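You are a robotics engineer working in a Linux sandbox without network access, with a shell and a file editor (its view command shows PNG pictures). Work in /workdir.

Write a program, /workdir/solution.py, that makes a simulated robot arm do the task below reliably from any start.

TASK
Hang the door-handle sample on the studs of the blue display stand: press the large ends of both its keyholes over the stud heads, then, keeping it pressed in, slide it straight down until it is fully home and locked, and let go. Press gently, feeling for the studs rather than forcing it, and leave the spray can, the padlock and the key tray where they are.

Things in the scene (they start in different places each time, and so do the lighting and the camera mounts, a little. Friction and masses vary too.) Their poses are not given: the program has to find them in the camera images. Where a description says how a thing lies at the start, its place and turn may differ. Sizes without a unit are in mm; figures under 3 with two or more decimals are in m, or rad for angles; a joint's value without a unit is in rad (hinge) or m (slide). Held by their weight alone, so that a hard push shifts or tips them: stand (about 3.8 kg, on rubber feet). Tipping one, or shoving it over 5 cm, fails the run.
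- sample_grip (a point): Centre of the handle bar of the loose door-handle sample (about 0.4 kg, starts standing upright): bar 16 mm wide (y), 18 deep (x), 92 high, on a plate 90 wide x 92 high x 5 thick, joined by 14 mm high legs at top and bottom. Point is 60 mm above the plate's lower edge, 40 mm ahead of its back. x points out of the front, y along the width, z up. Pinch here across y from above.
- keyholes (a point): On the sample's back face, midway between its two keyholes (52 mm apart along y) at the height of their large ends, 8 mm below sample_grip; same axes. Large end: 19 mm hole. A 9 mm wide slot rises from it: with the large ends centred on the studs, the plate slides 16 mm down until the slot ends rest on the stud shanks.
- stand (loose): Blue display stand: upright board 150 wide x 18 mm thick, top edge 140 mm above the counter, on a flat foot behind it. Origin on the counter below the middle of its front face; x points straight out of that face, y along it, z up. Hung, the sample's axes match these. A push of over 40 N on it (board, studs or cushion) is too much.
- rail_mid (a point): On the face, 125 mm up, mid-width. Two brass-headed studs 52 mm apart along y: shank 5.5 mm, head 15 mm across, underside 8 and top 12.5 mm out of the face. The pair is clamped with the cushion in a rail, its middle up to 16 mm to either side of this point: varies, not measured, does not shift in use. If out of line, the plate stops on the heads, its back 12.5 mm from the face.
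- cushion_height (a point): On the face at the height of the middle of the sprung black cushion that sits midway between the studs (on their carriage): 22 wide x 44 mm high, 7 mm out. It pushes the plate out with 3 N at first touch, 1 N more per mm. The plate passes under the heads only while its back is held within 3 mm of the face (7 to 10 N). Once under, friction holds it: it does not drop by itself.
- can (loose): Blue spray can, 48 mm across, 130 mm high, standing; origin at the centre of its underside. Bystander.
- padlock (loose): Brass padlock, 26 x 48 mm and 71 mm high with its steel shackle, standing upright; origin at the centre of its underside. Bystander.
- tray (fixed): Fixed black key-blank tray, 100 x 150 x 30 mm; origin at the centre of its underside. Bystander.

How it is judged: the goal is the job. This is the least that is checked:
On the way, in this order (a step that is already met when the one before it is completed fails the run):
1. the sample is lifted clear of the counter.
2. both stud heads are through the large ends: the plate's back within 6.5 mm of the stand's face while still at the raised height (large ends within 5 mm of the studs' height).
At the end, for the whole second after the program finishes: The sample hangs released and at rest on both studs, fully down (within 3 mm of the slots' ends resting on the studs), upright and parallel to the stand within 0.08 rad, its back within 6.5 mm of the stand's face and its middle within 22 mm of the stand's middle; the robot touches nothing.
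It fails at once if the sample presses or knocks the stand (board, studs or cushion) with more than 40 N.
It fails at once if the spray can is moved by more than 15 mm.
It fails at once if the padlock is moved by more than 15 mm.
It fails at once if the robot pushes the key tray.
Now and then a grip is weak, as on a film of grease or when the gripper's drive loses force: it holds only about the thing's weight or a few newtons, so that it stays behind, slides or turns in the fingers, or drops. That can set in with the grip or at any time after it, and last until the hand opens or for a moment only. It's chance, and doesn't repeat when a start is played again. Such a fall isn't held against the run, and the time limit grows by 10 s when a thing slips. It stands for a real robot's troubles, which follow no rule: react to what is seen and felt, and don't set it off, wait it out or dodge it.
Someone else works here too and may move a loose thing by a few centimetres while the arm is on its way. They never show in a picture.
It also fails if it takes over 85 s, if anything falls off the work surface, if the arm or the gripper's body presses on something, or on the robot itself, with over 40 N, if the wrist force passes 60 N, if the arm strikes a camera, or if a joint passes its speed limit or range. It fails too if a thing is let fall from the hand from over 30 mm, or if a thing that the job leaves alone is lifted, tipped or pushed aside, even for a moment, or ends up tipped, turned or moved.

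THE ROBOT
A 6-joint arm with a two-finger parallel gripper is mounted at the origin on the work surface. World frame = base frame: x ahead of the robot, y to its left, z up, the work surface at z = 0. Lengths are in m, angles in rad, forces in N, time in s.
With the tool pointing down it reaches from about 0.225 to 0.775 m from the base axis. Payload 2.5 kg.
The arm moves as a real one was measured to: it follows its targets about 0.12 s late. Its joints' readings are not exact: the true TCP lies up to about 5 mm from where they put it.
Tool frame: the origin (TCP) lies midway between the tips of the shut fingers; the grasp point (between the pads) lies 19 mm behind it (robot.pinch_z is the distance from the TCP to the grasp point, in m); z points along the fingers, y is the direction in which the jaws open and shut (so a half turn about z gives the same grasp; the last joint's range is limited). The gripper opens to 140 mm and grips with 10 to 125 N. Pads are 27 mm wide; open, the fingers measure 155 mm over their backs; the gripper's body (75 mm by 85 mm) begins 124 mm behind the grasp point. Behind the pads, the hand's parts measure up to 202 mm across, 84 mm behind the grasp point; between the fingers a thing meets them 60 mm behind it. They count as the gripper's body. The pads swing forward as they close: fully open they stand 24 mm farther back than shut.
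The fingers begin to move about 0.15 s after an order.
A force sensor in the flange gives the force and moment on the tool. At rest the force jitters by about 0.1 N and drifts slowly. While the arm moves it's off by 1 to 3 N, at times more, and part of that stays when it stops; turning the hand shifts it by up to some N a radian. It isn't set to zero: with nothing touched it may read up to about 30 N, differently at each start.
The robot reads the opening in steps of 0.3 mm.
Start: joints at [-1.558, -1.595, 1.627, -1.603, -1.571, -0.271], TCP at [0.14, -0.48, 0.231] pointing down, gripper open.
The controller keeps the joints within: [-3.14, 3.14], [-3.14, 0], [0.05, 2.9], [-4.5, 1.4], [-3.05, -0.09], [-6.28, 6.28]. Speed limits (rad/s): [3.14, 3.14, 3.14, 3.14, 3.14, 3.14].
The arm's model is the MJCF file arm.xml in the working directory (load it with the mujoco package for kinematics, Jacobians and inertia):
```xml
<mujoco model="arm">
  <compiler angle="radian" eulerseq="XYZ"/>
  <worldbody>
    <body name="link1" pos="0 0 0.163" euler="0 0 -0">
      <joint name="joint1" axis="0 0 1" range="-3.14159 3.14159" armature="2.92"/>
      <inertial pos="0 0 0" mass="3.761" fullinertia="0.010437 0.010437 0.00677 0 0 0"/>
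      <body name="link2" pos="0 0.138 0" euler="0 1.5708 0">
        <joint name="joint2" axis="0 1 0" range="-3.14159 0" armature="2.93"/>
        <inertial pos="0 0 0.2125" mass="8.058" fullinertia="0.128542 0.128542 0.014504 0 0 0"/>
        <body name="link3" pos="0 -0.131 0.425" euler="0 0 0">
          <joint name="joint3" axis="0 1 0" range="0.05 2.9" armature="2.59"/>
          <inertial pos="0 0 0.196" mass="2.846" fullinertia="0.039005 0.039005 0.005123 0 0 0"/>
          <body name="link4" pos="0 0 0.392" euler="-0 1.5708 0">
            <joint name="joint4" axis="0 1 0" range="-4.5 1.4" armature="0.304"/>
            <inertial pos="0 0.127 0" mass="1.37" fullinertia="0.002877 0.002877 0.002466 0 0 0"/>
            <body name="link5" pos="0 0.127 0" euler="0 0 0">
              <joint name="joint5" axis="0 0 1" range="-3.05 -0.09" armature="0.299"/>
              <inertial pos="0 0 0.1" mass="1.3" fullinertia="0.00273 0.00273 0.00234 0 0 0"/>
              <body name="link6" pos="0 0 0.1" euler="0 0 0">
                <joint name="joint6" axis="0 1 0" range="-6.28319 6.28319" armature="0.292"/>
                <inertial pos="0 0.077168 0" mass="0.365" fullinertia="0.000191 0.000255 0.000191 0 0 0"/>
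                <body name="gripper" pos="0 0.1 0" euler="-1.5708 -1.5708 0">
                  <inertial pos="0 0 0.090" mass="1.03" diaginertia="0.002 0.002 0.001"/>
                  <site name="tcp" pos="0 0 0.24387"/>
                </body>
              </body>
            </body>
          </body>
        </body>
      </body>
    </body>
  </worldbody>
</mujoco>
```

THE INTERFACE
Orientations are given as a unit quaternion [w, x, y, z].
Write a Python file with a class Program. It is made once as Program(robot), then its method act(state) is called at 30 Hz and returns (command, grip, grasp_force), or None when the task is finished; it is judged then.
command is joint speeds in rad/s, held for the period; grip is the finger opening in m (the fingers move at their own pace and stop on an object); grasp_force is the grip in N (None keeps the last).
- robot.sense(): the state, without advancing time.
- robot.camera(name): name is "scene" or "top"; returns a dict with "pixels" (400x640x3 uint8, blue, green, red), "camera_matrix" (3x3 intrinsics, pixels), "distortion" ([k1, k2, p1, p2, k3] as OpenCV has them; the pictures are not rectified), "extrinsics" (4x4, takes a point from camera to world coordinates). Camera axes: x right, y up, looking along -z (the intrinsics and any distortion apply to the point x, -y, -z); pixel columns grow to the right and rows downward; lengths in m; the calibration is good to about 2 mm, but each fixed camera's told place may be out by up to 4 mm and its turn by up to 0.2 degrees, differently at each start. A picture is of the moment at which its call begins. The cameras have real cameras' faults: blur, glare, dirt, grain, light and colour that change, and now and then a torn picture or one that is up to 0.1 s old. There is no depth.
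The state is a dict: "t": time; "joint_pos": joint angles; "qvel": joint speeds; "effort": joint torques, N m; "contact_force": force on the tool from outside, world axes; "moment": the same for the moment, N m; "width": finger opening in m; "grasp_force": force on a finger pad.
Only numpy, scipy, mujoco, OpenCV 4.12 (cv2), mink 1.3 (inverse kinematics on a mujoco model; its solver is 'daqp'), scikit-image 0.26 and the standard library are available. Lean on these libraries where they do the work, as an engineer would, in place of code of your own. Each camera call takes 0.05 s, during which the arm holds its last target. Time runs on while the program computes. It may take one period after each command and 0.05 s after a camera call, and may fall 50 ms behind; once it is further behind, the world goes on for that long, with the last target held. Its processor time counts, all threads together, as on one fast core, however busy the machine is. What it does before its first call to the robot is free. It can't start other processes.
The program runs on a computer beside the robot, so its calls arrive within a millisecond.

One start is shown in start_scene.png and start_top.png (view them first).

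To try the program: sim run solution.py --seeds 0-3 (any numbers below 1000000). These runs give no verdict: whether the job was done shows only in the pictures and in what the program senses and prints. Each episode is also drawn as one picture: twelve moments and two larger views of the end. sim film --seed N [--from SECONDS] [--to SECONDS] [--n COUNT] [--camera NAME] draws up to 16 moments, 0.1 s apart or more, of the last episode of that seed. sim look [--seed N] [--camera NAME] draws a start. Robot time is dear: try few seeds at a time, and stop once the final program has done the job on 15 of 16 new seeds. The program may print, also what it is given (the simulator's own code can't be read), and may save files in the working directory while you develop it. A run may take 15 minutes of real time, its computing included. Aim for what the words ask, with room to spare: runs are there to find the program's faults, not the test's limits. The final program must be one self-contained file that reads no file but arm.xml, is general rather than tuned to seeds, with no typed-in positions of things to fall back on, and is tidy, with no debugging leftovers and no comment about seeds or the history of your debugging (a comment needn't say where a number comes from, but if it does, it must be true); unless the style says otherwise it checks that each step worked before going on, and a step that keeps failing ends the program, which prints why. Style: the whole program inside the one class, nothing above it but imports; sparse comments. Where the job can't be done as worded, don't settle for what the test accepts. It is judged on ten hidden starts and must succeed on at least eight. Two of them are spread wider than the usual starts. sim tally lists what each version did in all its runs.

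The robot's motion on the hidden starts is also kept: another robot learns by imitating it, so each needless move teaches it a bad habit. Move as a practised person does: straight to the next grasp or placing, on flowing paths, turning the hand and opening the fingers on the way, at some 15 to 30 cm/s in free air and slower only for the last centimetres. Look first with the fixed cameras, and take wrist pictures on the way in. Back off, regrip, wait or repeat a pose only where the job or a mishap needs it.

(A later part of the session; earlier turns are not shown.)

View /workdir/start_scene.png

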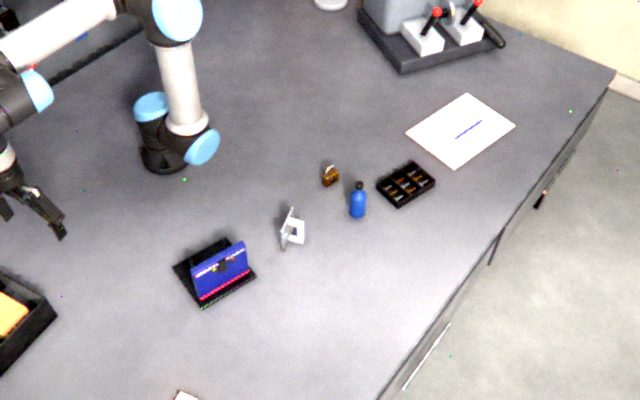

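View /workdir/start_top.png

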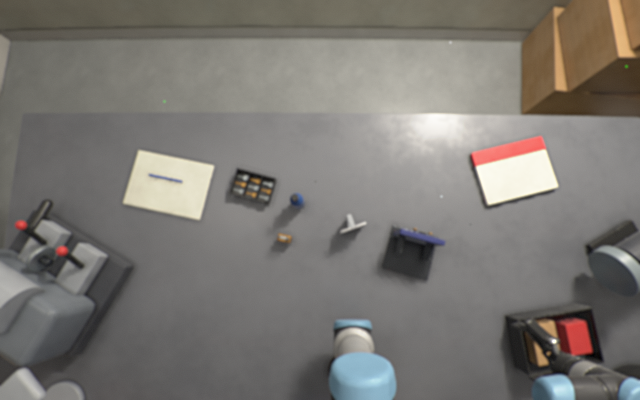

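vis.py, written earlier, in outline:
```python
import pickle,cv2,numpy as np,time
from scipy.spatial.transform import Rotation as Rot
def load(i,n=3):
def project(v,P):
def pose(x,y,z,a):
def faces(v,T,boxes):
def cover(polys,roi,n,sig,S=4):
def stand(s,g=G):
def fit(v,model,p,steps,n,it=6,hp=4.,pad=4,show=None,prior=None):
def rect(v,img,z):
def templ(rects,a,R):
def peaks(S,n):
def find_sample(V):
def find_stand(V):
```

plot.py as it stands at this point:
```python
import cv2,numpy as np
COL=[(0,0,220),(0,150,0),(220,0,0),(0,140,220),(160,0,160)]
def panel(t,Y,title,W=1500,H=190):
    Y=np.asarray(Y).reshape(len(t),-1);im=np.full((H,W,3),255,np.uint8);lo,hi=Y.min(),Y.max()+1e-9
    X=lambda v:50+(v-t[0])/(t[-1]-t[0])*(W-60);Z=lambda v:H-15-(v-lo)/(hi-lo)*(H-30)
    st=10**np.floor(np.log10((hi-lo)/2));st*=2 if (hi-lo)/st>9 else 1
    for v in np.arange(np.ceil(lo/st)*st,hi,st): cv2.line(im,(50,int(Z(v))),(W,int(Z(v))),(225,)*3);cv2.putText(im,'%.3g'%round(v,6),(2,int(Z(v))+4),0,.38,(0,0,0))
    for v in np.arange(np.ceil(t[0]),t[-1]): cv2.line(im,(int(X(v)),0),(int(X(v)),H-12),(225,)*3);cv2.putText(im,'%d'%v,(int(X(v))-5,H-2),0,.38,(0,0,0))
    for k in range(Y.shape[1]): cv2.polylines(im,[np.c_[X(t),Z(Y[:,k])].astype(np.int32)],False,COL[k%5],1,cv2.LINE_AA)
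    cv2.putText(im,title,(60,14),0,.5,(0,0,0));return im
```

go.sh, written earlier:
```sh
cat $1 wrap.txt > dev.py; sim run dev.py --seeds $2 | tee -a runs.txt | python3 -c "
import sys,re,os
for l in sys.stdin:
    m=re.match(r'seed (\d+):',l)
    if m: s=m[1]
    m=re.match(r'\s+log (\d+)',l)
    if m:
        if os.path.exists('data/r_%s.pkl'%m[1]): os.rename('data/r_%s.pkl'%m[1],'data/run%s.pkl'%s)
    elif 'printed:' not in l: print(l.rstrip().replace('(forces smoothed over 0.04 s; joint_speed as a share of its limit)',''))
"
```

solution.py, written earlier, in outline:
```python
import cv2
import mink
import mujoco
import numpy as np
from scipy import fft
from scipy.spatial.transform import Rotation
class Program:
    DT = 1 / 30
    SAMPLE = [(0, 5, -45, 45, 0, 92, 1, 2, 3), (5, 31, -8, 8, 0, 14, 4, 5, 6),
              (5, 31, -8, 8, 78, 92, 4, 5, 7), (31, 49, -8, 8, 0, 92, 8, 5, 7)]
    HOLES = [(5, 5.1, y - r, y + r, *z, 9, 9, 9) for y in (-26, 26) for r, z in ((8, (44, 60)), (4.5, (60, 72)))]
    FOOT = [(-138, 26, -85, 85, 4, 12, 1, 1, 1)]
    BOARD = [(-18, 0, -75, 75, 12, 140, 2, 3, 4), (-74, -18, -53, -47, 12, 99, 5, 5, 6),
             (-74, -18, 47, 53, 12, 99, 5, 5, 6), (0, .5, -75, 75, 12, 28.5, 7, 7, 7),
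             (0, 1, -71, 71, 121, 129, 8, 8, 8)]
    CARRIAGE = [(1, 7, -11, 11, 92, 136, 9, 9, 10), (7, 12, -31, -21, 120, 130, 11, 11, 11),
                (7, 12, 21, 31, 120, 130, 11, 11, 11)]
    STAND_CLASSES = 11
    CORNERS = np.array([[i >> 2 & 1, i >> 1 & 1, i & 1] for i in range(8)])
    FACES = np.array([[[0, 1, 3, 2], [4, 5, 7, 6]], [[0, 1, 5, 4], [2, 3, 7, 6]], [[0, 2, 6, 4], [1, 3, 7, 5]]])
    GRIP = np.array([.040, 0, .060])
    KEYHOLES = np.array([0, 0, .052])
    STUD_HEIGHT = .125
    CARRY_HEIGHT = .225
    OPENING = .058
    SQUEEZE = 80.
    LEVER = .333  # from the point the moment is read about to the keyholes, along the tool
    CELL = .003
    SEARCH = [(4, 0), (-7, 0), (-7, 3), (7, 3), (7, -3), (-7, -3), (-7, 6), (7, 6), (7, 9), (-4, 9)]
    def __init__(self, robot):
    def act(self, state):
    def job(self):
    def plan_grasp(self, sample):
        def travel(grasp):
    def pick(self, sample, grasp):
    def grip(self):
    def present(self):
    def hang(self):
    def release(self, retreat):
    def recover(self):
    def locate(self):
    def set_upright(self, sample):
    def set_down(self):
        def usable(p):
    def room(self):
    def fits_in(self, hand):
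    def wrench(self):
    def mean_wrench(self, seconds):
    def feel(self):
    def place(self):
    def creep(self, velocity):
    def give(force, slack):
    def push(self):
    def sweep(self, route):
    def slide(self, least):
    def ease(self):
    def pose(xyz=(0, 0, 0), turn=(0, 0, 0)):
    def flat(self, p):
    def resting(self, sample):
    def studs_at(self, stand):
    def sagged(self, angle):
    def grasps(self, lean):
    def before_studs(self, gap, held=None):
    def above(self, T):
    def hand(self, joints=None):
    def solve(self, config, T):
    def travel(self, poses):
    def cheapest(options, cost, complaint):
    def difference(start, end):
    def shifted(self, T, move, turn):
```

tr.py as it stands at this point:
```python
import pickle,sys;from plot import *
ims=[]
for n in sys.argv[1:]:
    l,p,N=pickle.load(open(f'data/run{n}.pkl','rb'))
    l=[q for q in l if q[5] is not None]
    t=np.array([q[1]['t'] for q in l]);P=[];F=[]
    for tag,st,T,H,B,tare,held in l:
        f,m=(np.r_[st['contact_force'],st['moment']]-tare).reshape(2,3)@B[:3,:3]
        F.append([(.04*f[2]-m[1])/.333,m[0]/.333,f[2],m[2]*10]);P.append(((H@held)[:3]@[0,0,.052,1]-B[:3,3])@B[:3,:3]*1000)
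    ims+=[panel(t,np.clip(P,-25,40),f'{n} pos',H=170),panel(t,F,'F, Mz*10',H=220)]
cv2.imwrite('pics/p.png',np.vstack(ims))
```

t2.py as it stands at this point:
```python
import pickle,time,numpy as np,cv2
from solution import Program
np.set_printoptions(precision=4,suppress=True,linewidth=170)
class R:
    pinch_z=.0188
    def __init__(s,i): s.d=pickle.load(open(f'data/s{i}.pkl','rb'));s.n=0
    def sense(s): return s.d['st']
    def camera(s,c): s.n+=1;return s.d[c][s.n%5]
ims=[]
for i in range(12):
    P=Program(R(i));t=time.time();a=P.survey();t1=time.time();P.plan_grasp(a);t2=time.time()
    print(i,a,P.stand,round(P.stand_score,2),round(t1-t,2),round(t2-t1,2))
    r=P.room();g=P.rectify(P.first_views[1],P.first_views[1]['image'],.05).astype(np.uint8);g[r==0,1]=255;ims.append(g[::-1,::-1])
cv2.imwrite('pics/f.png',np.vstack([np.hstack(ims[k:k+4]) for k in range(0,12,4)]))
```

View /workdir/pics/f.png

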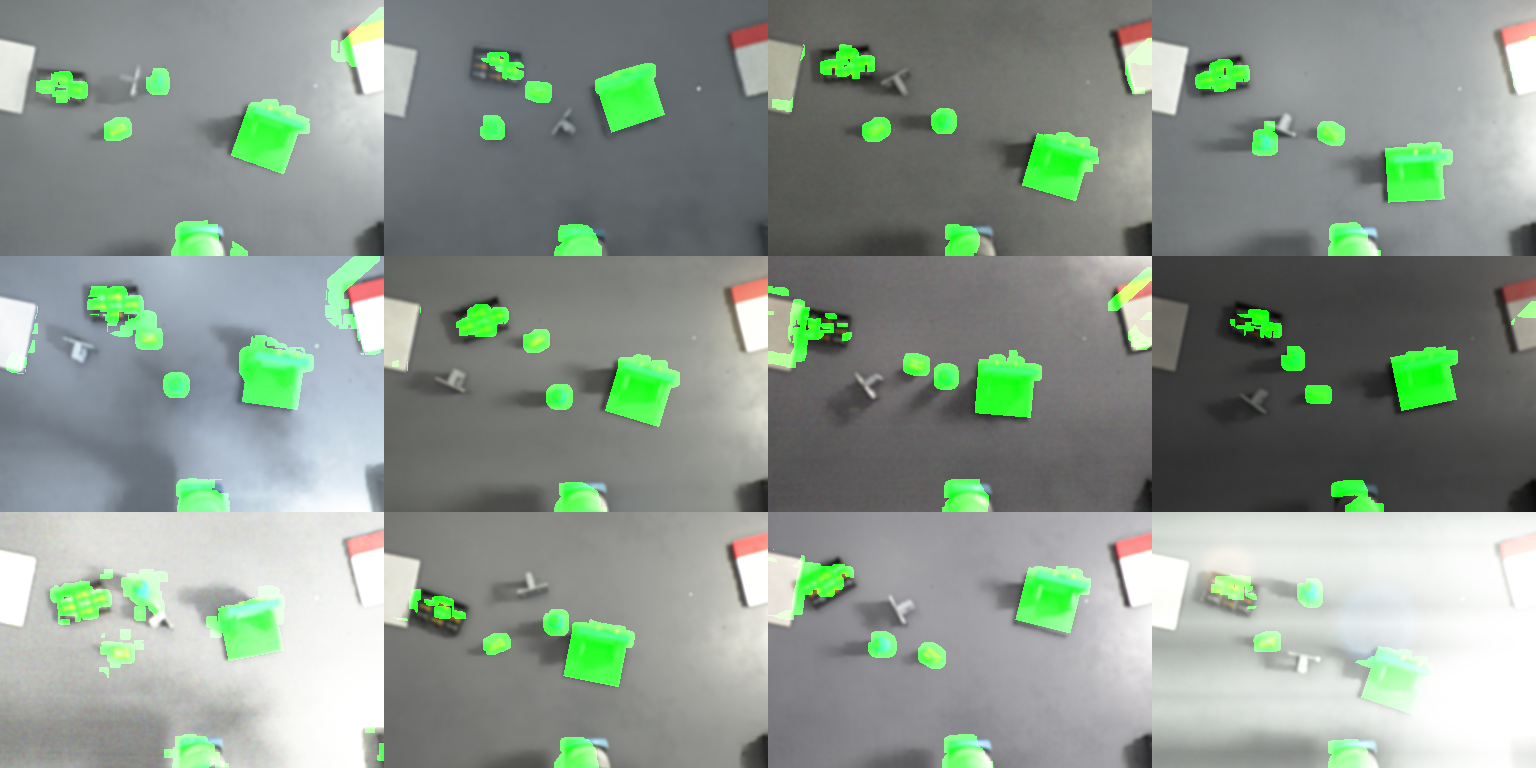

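```bash
cd /workdir; bash go.sh solution.py 2; bash go.sh solution.py 12-20
```

```text
seed 2: ran (17.45 s, 0.57 s of it while the program computed)
  peaks : {'wrist_N': 12.89, 'joint_speed': 0.57}; upsets: ['sample was moved 19 mm at 3.8 s']
    find [[0.625, 0.22, 3.679, 0.0], [0.63, 0.216, 3.7, 0.0]] 0.81
    find [[0.642, 0.211, 3.674, 0.0]] 0.84
    moved [ 16.8  -8.8 -15.5   0. ] 3.9
    inhand [-8.5  3.1] 0.0 10.0
    push True [-0.6  0.1 -0.1] 12.7
    slide True [ -0.6   0.1 -16.6]
    The sample is hung.
seed 2 drawn, picture: /workdir/pics/film_24_2.png
1 run
seed 12: ran (26.04 s, 1.49 s of it while the program computed)
  peaks : {'wrist_N': 13.6, 'joint_speed': 0.32}
    find [[0.7, 0.161, 2.18, 0.0], [0.693, 0.166, 2.17, 0.0]] 0.75
    At 6.6 s the sample slipped out of the fingers.
    find [[0.696, 0.16, 2.165, 0.0]] 0.63
    find [[0.696, 0.16, 2.165, 0.0], [0.689, 0.166, 2.167, 0.0]] 0.74
    inhand [ 9.  -2.8] 0.0 19.3
    push True [ 2.5  0.  -0.1] 21.7
    slide True [  3.2  -0.2 -14.2]
    The sample is hung.
seed 13: ran (16.73 s, 0.75 s of it while the program computed)
  peaks : {'wrist_N': 11.8, 'joint_speed': 0.6}; upsets: ['sample was moved 32 mm at 3.5 s']
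    find [[0.528, 0.219, 4.485, 0.0], [0.531, 0.222, 4.468, 0.0]] 0.78
    find [[0.511, 0.193, 4.474, 0.0]] 0.77
    moved [-16.9 -26.3  -2.8   0. ] 3.9
    inhand [-2.8 -0.7] 0.0 9.3
    push True [-1.1  0.1 -0.1] 12.1
    slide True [ -0.9  -0.1 -16.2]
    The sample is hung.
seed 14: ran (16.12 s, 0.67 s of it while the program computed)
  peaks : {'wrist_N': 12.4, 'joint_speed': 0.29}
    find [[0.688, 0.063, 1.867, 0.0], [0.686, 0.064, 1.851, 0.0]] 0.74
    inhand [-6.1  3. ] 0.0 9.3
    push True [ 2.8  0.2 -0.3] 11.7
    slide True [  3.    0.  -15.9]
    The sample is hung.
seed 15: ran (18.59 s, 0.71 s of it while the program computed)
  peaks : {'wrist_N': 15.38, 'joint_speed': 0.38}
    find [[0.66, 0.081, 1.749, 0.0], [0.657, 0.081, 1.735, 0.0]] 0.82
    inhand [10.  -0.6] 0.0 9.5
    push False [19.3  0.  -0. ] 10.2
    push True [ 8.  -0.1  3.8] 14.6
    slide True [ 9.6 -0.3 -8.3]
    The sample is hung.
seed 16: ran (17.11 s, 0.62 s of it while the program computed)
  peaks : {'wrist_N': 12.46, 'joint_speed': 0.25}; upsets: ['sample was moved 20 mm at 3.3 s']
    find [[0.539, 0.237, 0.561, 0.0], [0.532, 0.232, 0.571, 0.0]] 0.85
    find [[0.558, 0.234, 0.504, 0.0]] 0.7
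    moved [ 18.6  -3.  -61.9   0. ] 4.0
    find [[0.558, 0.234, 0.496, 0.0]] 0.49
    inhand [5.2 0.4] 0.0 9.8
    push True [-0.4  0.1 -0.2] 12.4
    slide True [ -0.2  -0.1 -16.1]
    The sample is hung.
seed 17: ran (42.57 s, 0.82 s of it while the program computed)
  peaks : {'wrist_N': 13.14, 'joint_speed': 0.42}
    find [[0.569, 0.09, 5.49, 0.0], [0.56, 0.097, 5.519, 0.0]] 0.78
    inhand [-2.7 -2.9] 0.25 8.9
    At 8.9 s the sample has shifted in the fingers.
    find [[0.646, -0.035, 0.025, 0.0]] 0.78
    inhand [-1.7 -2.5] 0.25 22.0
    At 22.0 s the sample has shifted in the fingers.
    find [[0.647, -0.035, 0.026, 0.0]] 0.76
    inhand [ 2.3 -2. ] 0.0 35.0
    push True [-2.4  0.1 -0.3] 37.9
    slide True [ -1.9  -0.  -15.8]
    The sample is hung.
seed 18: ran (16.69 s, 0.51 s of it while the program computed)
  peaks : {'wrist_N': 13.68, 'joint_speed': 0.29}; upsets: ['sample was moved 35 mm at 3.4 s']
    find [[0.457, 0.266, 0.676, 0.0], [0.45, 0.266, 0.683, 0.0]] 0.77
    find [[0.486, 0.283, 0.656, 0.0]] 0.52
    moved [ 29.6  17.2 -23.8   0. ] 3.8
    find [[0.484, 0.285, 0.519, 0.0]] 0.38
    inhand [7.3 0.6] 0.0 9.7
    push False [15.5  0.  -0.2] 10.6
    push True [3.8 0.8 1.3] 12.4
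    slide True [  4.9   0.7 -12.5]
    The sample is hung.
seed 19: ran (17.27 s, 0.55 s of it while the program computed)
  peaks : {'wrist_N': 12.91, 'joint_speed': 0.24}
    find [[0.569, 0.219, 0.517, 0.0], [0.583, 0.216, 0.614, 0.0]] 0.72
    find [[0.569, 0.219, 0.51, 0.0]] 0.49
    inhand [-5.  -2.5] 0.0 10.0
    push True [ 0.2  0.1 -0.1] 12.6
    slide True [  0.5  -0.  -16.1]
    The sample is hung.
seed 20: ran (16.88 s, 0.5 s of it while the program computed)
  peaks : {'wrist_N': 13.38, 'joint_speed': 0.6}; upsets: ['sample was moved 26 mm at 3.4 s']
    find [[0.586, 0.269, 3.978, 0.0], [0.58, 0.27, 4.039, 0.0]] 0.79
    find [[0.564, 0.285, 3.985, 0.0]] 0.72
    moved [-22.   15.7 -22.9   0. ] 3.9
    inhand [-4.5 -4.7] 0.0 10.0
    push True [1.6 0.1 0. ] 12.4
    slide True [  2.    0.2 -16.4]
    The sample is hung.
seed 12 drawn, picture: /workdir/pics/film_33_12.png
seed 13 drawn, picture: /workdir/pics/film_33_13.png
seed 14 drawn, picture: /workdir/pics/film_33_14.png
seed 15 drawn, picture: /workdir/pics/film_33_15.png
seed 16 drawn, picture: /workdir/pics/film_33_16.png
seed 17 drawn, picture: /workdir/pics/film_33_17.png
seed 18 drawn, picture: /workdir/pics/film_33_18.png
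seed 19 drawn, picture: /workdir/pics/film_33_19.png
seed 20 drawn, picture: /workdir/pics/film_33_20.png
9 run
```

```bash
cd /workdir; cat > a5.py <<'E'
import pickle,cv2,numpy as np,sys
from solution import Program
from vis import sheet
np.set_printoptions(precision=2,suppress=True,linewidth=170)
P=Program.__new__(Program)
ims=[]
for n in sys.argv[1:]:
    l,p,N=pickle.load(open(f'data/run{n}.pkl','rb'))
    for v,H,held,st,bias,o in N.get('inhand',[]):
        nom=H@held;behind=P.stand_faces(v,st)
        T=lambda p:nom@P.pose((p[0],p[1],0))@P.sagged(p[2])
        draw=lambda v,p:behind+P.faces(v,T(p),P.SAMPLE,11)
        s0=np.r_[-bias[:2]@nom[:2,:2],0]
        r=[P.finish(P.fit(v,draw,s0+(0,0,s),(.002,.002),8,backdrop=11)) for s in(-.12,0,.12,.25,.5,.75,1)]
        print(n,np.array([q[1] for q in r]),[(q[0][:2]*1000).round().tolist() for q in r[:4]],(s0*1000).round())
        c=P.project(v,H[:3,3]).astype(int);x,y=c[0]-45,c[1]-45
        z=cv2.resize((255*(v['image'][y:y+75,x:x+75]/255)**.7).astype(np.uint8),None,fx=6,fy=6,interpolation=cv2.INTER_CUBIC)
        for f,_ in P.faces(v,T(r[1][0]),P.SAMPLE): cv2.polylines(z,[((f-(x,y)+.5)*6).astype(np.int32)],True,(0,255,255))
        cv2.putText(z,n,(5,25),0,1,(0,255,0),2);ims.append(z)
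sheet(ims,'pics/f.png',4,450)
E
OMP_NUM_THREADS=1 python3 a5.py 12 15 17 18 13 14 16 19 20 2; python3 tr.py 12 15 18 17
cat > tr2.py <<'E'
import pickle,sys;from plot import *
ims=[]
for n in sys.argv[2:]:
    l,p,N=pickle.load(open(f'data/run{n}.pkl','rb'));a,b=map(float,sys.argv[1].split('-'));l=[q for q in l if a<q[1]['t']<b]
    t=np.array([q[1]['t'] for q in l]);F=np.array([q[1]['contact_force'] for q in l]);M=np.array([q[3][:3,:3].T@q[1]['moment'] for q in l])
    ims+=[panel(t,np.c_[F[:,2]-F[0,2],(M-M[0])[:,:2].clip(-1,1)*10],f'{n} Fz, M*10',H=200),panel(t,[[q[1]['width']*1000,q[1]['grasp_force'],q[3][2,3]*500] for q in l],'w,gf,z/2',H=160)]
cv2.imwrite('pics/p2.png',np.vstack(ims))
E
python3 tr2.py 3-20 12 15 18 17
```

View /workdir/pics/f.png

View /workdir/pics/p.png

View /workdir/pics/p2.png

```text
12 [0.87 0.92 0.93 0.92 0.35 0.28 0.2 ] [[18.0, -4.0], [9.0, -3.0], [-1.0, -2.0], [-11.0, -1.0]] [ 4. -2.  0.]
15 [0.57 0.71 0.73 0.7  0.53 0.38 0.11] [[17.0, -1.0], [10.0, -1.0], [1.0, 1.0], [-8.0, 1.0]] [2. 0. 0.]
17 [0.52 0.53 0.72 0.76 0.33 0.31 0.28] [[12.0, -4.0], [6.0, -3.0], [4.0, -4.0], [-6.0, -4.0]] [ 5. -3.  0.]
17 [0.53 0.61 0.73 0.75 0.31 0.32 0.29] [[13.0, -4.0], [10.0, -4.0], [4.0, -4.0], [-5.0, -3.0]] [ 5. -3.  0.]
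17 [0.71 0.73 0.62 0.66 0.26 0.15 0.17] [[10.0, -3.0], [2.0, -2.0], [3.0, -4.0], [-6.0, -3.0]] [ 5. -3.  0.]
18 [0.76 0.85 0.85 0.8  0.36 0.26 0.16] [[14.0, -1.0], [7.0, 0.0], [-1.0, 2.0], [-8.0, 2.0]] [3. 1. 0.]
13 [0.8  0.87 0.83 0.46 0.21 0.16 0.15] [[7.0, -3.0], [-3.0, -1.0], [-12.0, 2.0], [-2.0, -1.0]] [-1. -2.  0.]
14 [0.83 0.9  0.63 0.68 0.51 0.51 0.49] [[1.0, 2.0], [-6.0, 3.0], [5.0, -1.0], [-3.0, 7.0]] [ 1. -0.  0.]
16 [0.77 0.86 0.83 0.42 0.3  0.19 0.19] [[13.0, -1.0], [5.0, 1.0], [-4.0, 2.0], [7.0, -0.0]] [3. 3. 0.]
19 [0.88 0.89 0.89 0.87 0.18 0.15 0.13] [[4.0, -4.0], [-5.0, -2.0], [-15.0, -1.0], [-25.0, -0.0]] [-7. -1.  0.]
20 [0.83 0.89 0.41 0.42 0.07 0.07 0.08] [[3.0, -6.0], [-4.0, -5.0], [2.0, -7.0], [-5.0, -4.0]] [ 3. -0.  0.]
2 [0.78 0.8  0.4  0.45 0.08 0.09 0.09] [[1.0, 2.0], [-9.0, 3.0], [6.0, -5.0], [-5.0, 13.0]] [-3.  1.  0.]
Traceback (most recent call last):
  File "/workdir/tr.py", line 9, in <module>
    F.append([(.04*f[2]-m[1])/.333,m[0]/.333,f[2],m[2]*10]);P.append(((H@held)[:3]@[0,0,.052,1]-B[:3,3])@B[:3,:3]*1000)
                                                                       ~^~~~~
ValueError: matmul: Input operand 1 does not have enough dimensions (has 0, gufunc core with signature (n?,k),(k,m?)->(n?,m?) requires 1)
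```

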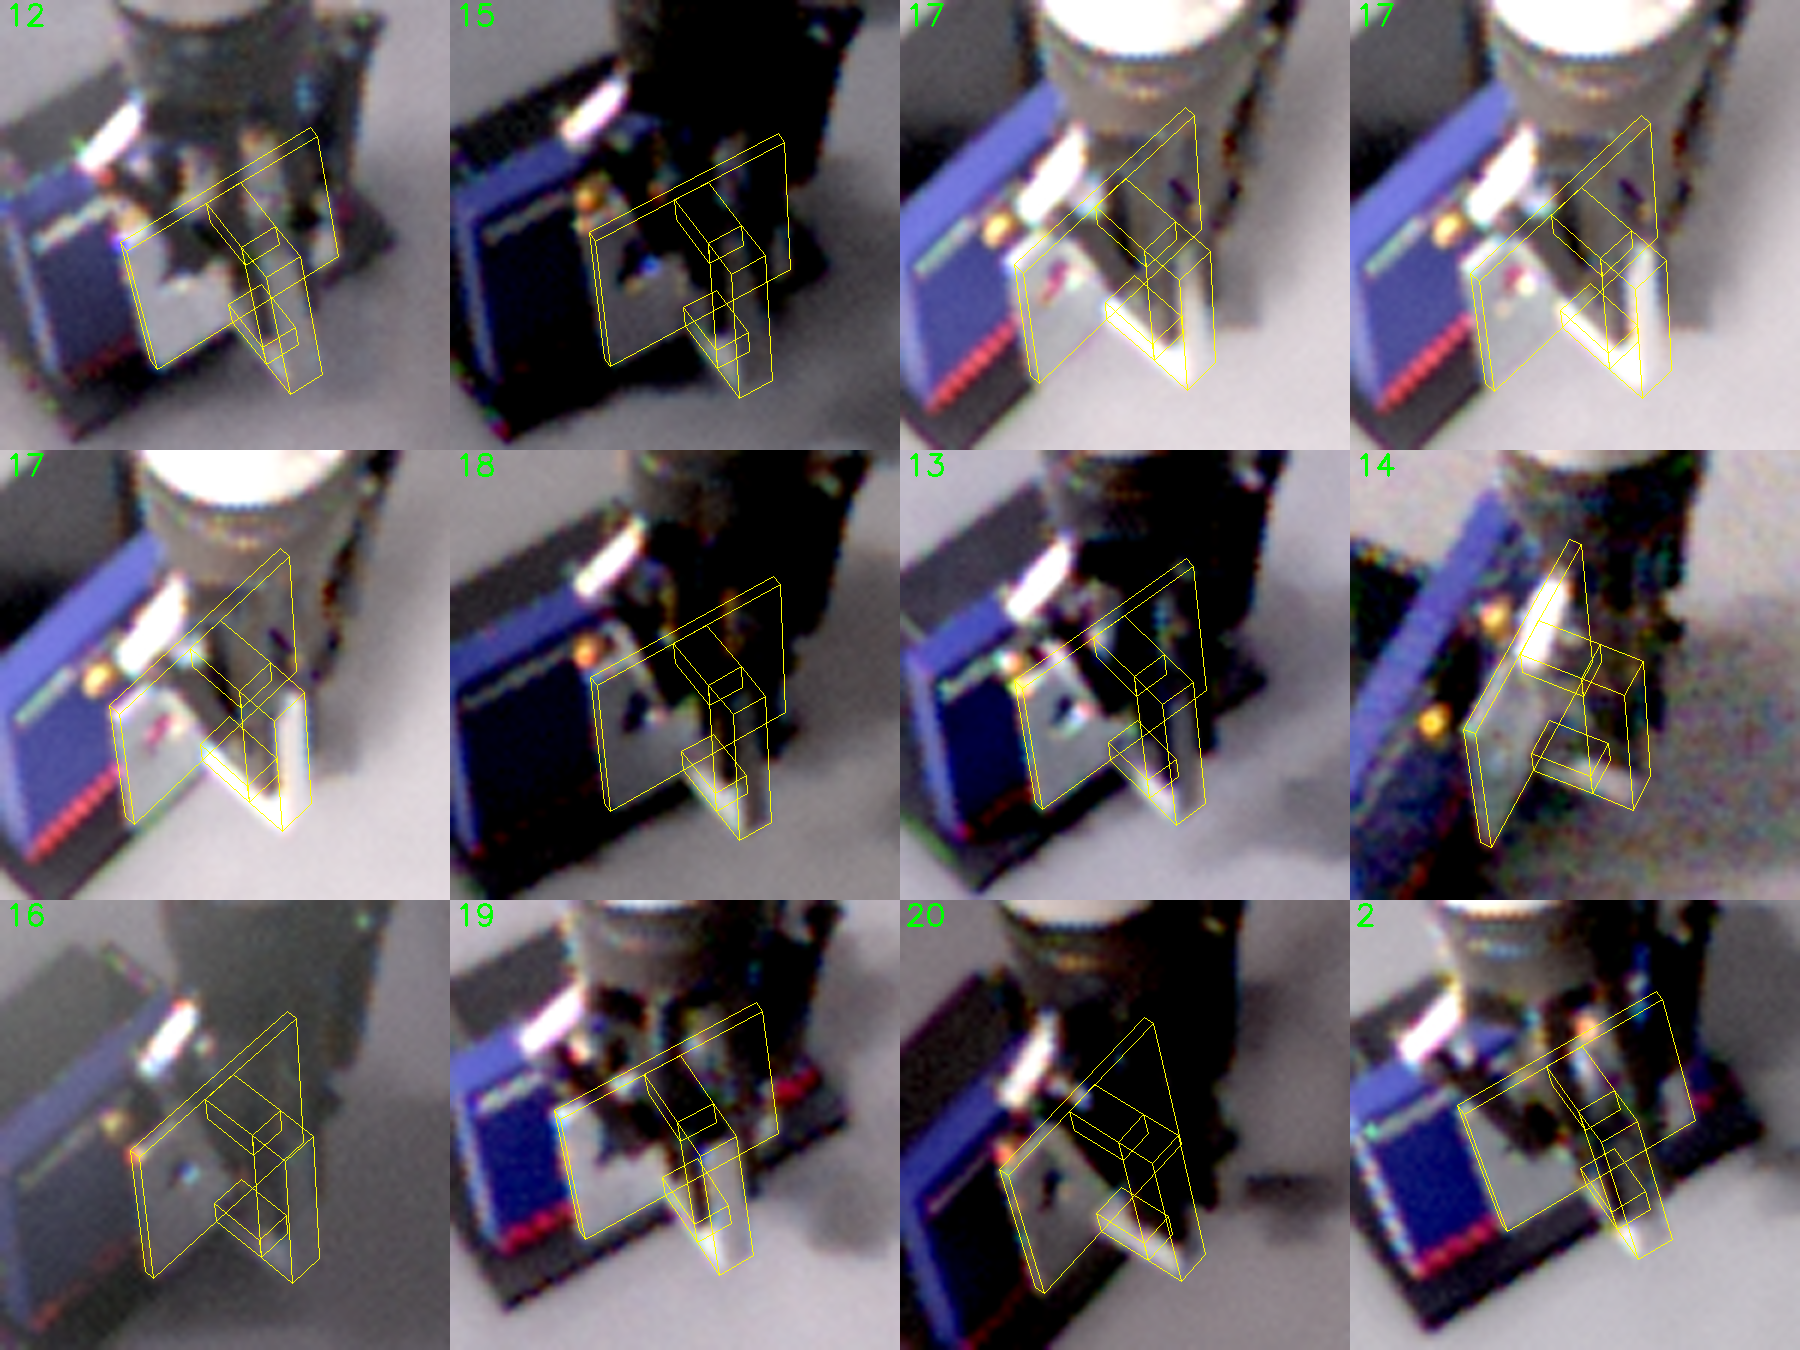

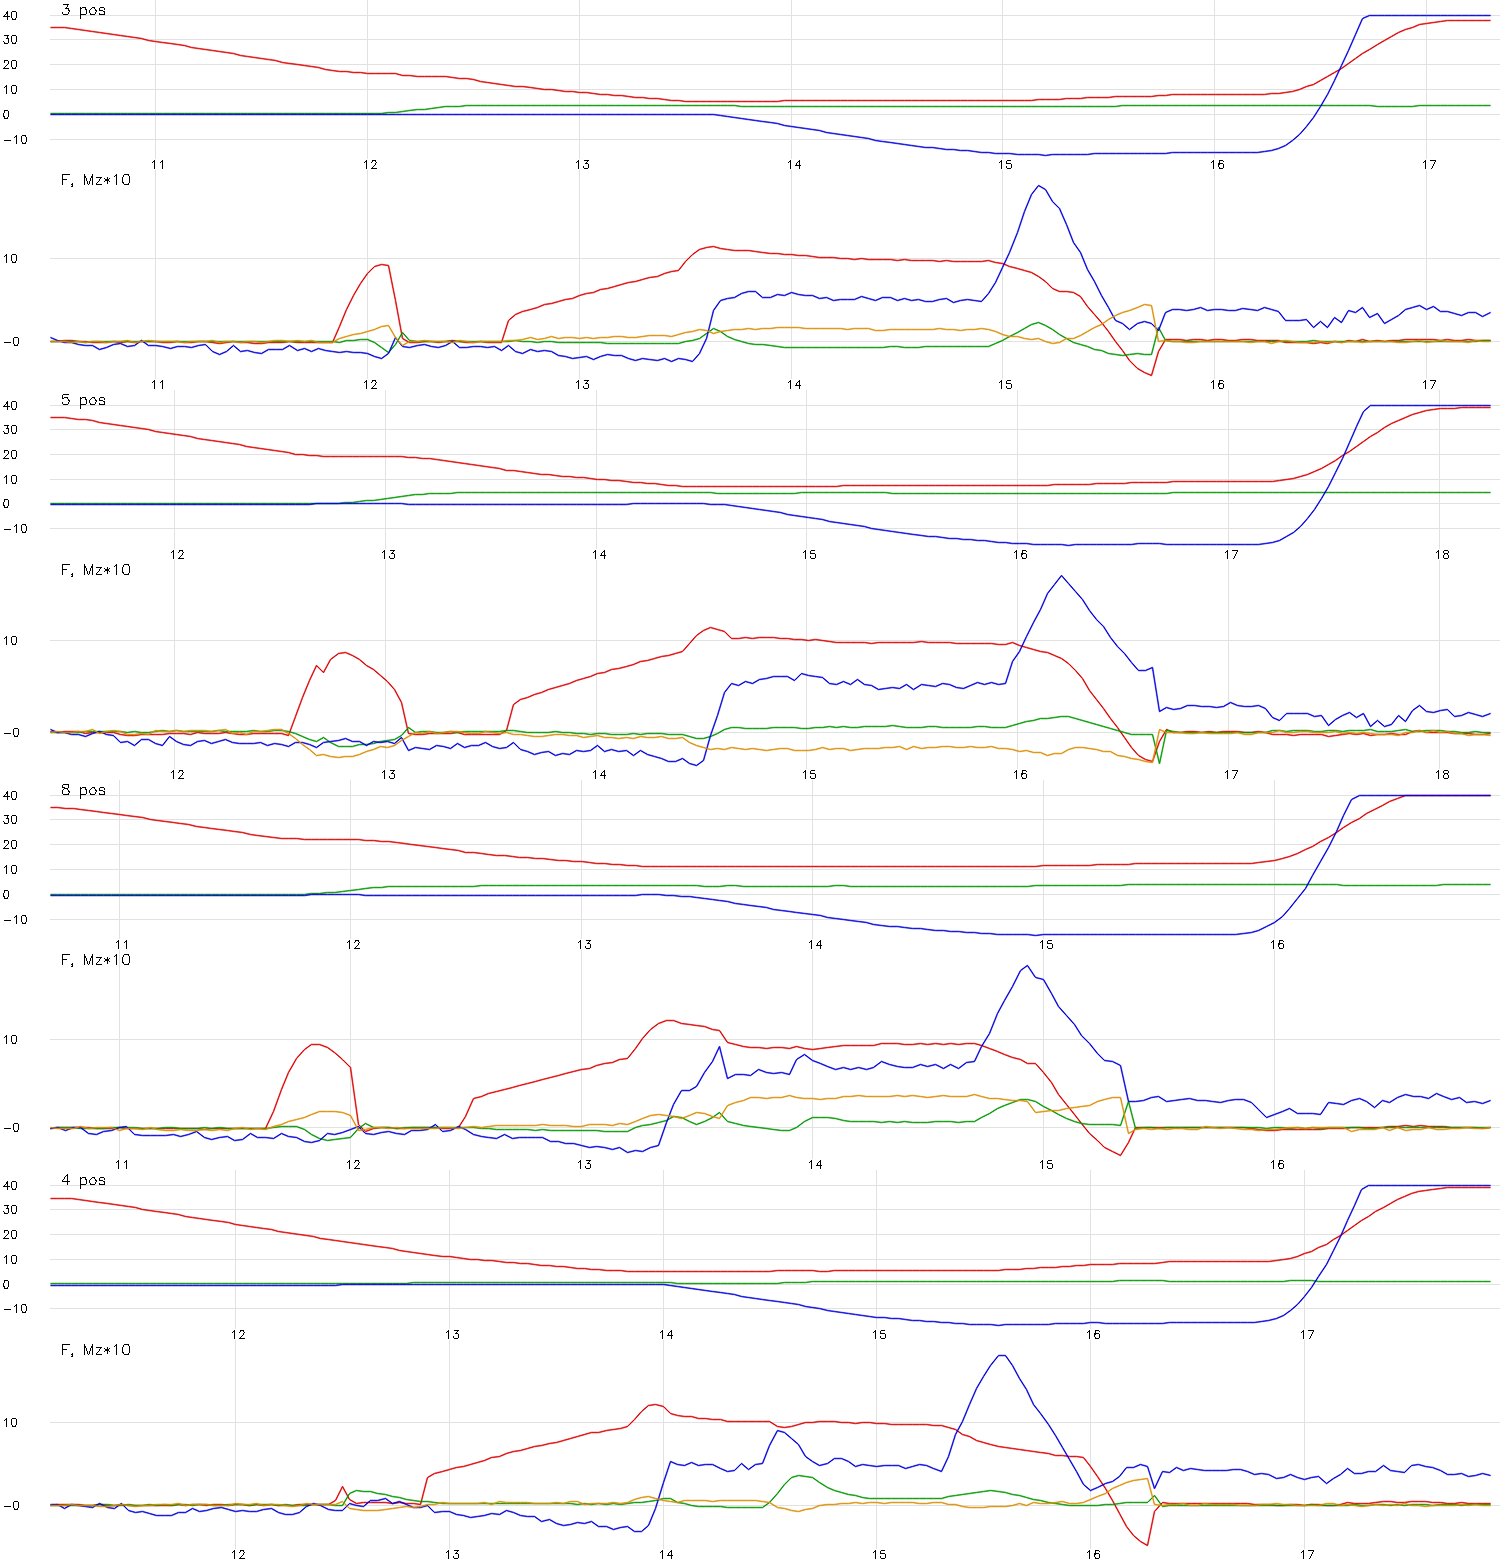

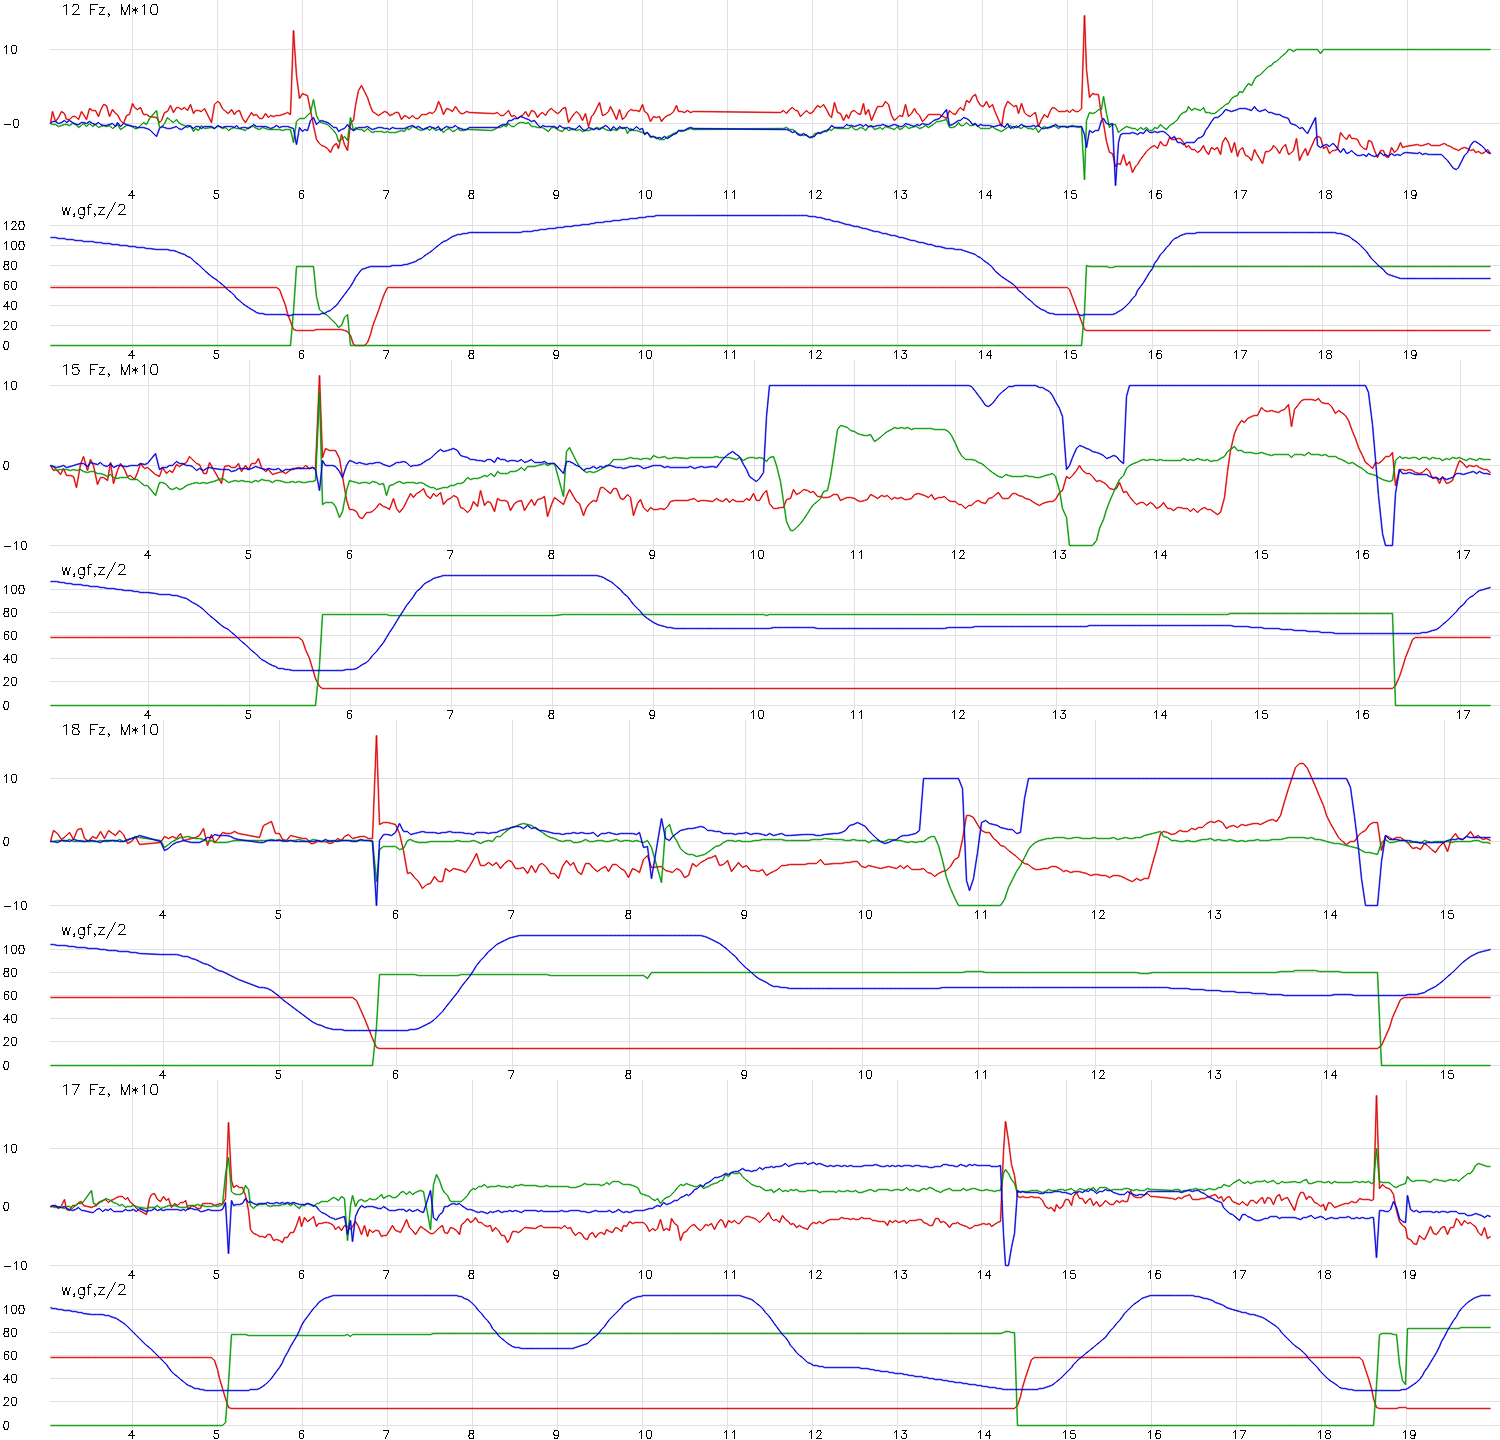

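```bash
cd /workdir; sed -i 's/l=\[q for q in l if q\[5\] is not None\]/l=[q for q in l if q[5] is not None and q[6] is not None and ("hang" in q[0])]/' tr.py; python3 tr.py 12 15 18
cat > a6.py <<'E'
import pickle,cv2,numpy as np
from solution import Program
from vis import sheet
P=Program.__new__(Program)
for n in [2,12,13,14,15,16,17,18,19,20]:
    l,p,N=pickle.load(open(f'data/run{n}.pkl','rb'))
    o=[];last=None
    for q in l:
        s=q[1]
        if q[6] is not None and 'hang' not in q[0]:
            if last is not None and abs(s['grasp_force']-last)>.35:o.append((round(s['t'],2),round(s['grasp_force'],1)))
            last=s['grasp_force']
        else: last=None
    print(n,o[:30],[round(q[2]['t'],1) for q in p if 'present' in q[1]])
ims=[]
for n in(3,4,5,6,7,8,9):
    l,p,N=pickle.load(open(f'data/run{n}.pkl','rb'))
    q=[q for q in p if q[0]=='scene' and q[1]=='close'][1];v=q[3];H=q[4]
    H=P.pose(np.r_[(N['sample'][0]-N['sample'][1])[:2]/2,0])@H
    c=P.project(v,H[:3,3]).astype(int);x,y=c[0]-40,c[1]-60
    z=cv2.resize((255*(v['image'][y:y+80,x:x+80]/255)**.5).astype(np.uint8),None,fx=6,fy=6,interpolation=cv2.INTER_CUBIC)
    for k in(-1,1):
      for yy in range(0,81,20):
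        for zz in range(-160,21,20):
            u=(P.project(v,(H@[0,k*yy/1000,zz/1000,1])[:3])-(x,y)+.5)*6;cv2.circle(z,u.astype(int),2 if zz%100 else 3,(0,255,0) if zz%100 else(0,0,255),-1)
    ims.append(z)
sheet(ims,'pics/f.png',4,480)
E
python3 a6.py
```

View /workdir/pics/f.png

View /workdir/pics/p.png

```text
2 [(5.97, 78.3)] []
12 [(6.1, 78.7), (6.17, 48.4), (6.2, 36.0), (6.23, 33.1), (6.27, 31.7), (6.3, 29.7), (6.33, 27.0), (6.37, 23.9), (6.4, 20.7), (6.43, 17.6), (6.47, 19.9), (6.5, 27.6), (6.53, 30.8), (6.57, 0.0), (15.53, 77.2), (15.57, 78.6)] []
13 [(6.03, 77.9)] []
14 [] []
15 [] []
16 [(6.21, 78.4)] []
17 [(5.36, 77.8), (5.39, 77.3), (6.53, 78.6), (6.56, 76.9), (6.59, 78.7), (18.92, 52.7), (18.95, 38.1), (18.98, 34.7), (19.02, 83.9)] []
18 [(6.06, 78.1), (6.09, 77.8), (8.16, 74.8), (8.19, 79.6)] []
19 [(6.02, 77.7)] []
20 [] []
```

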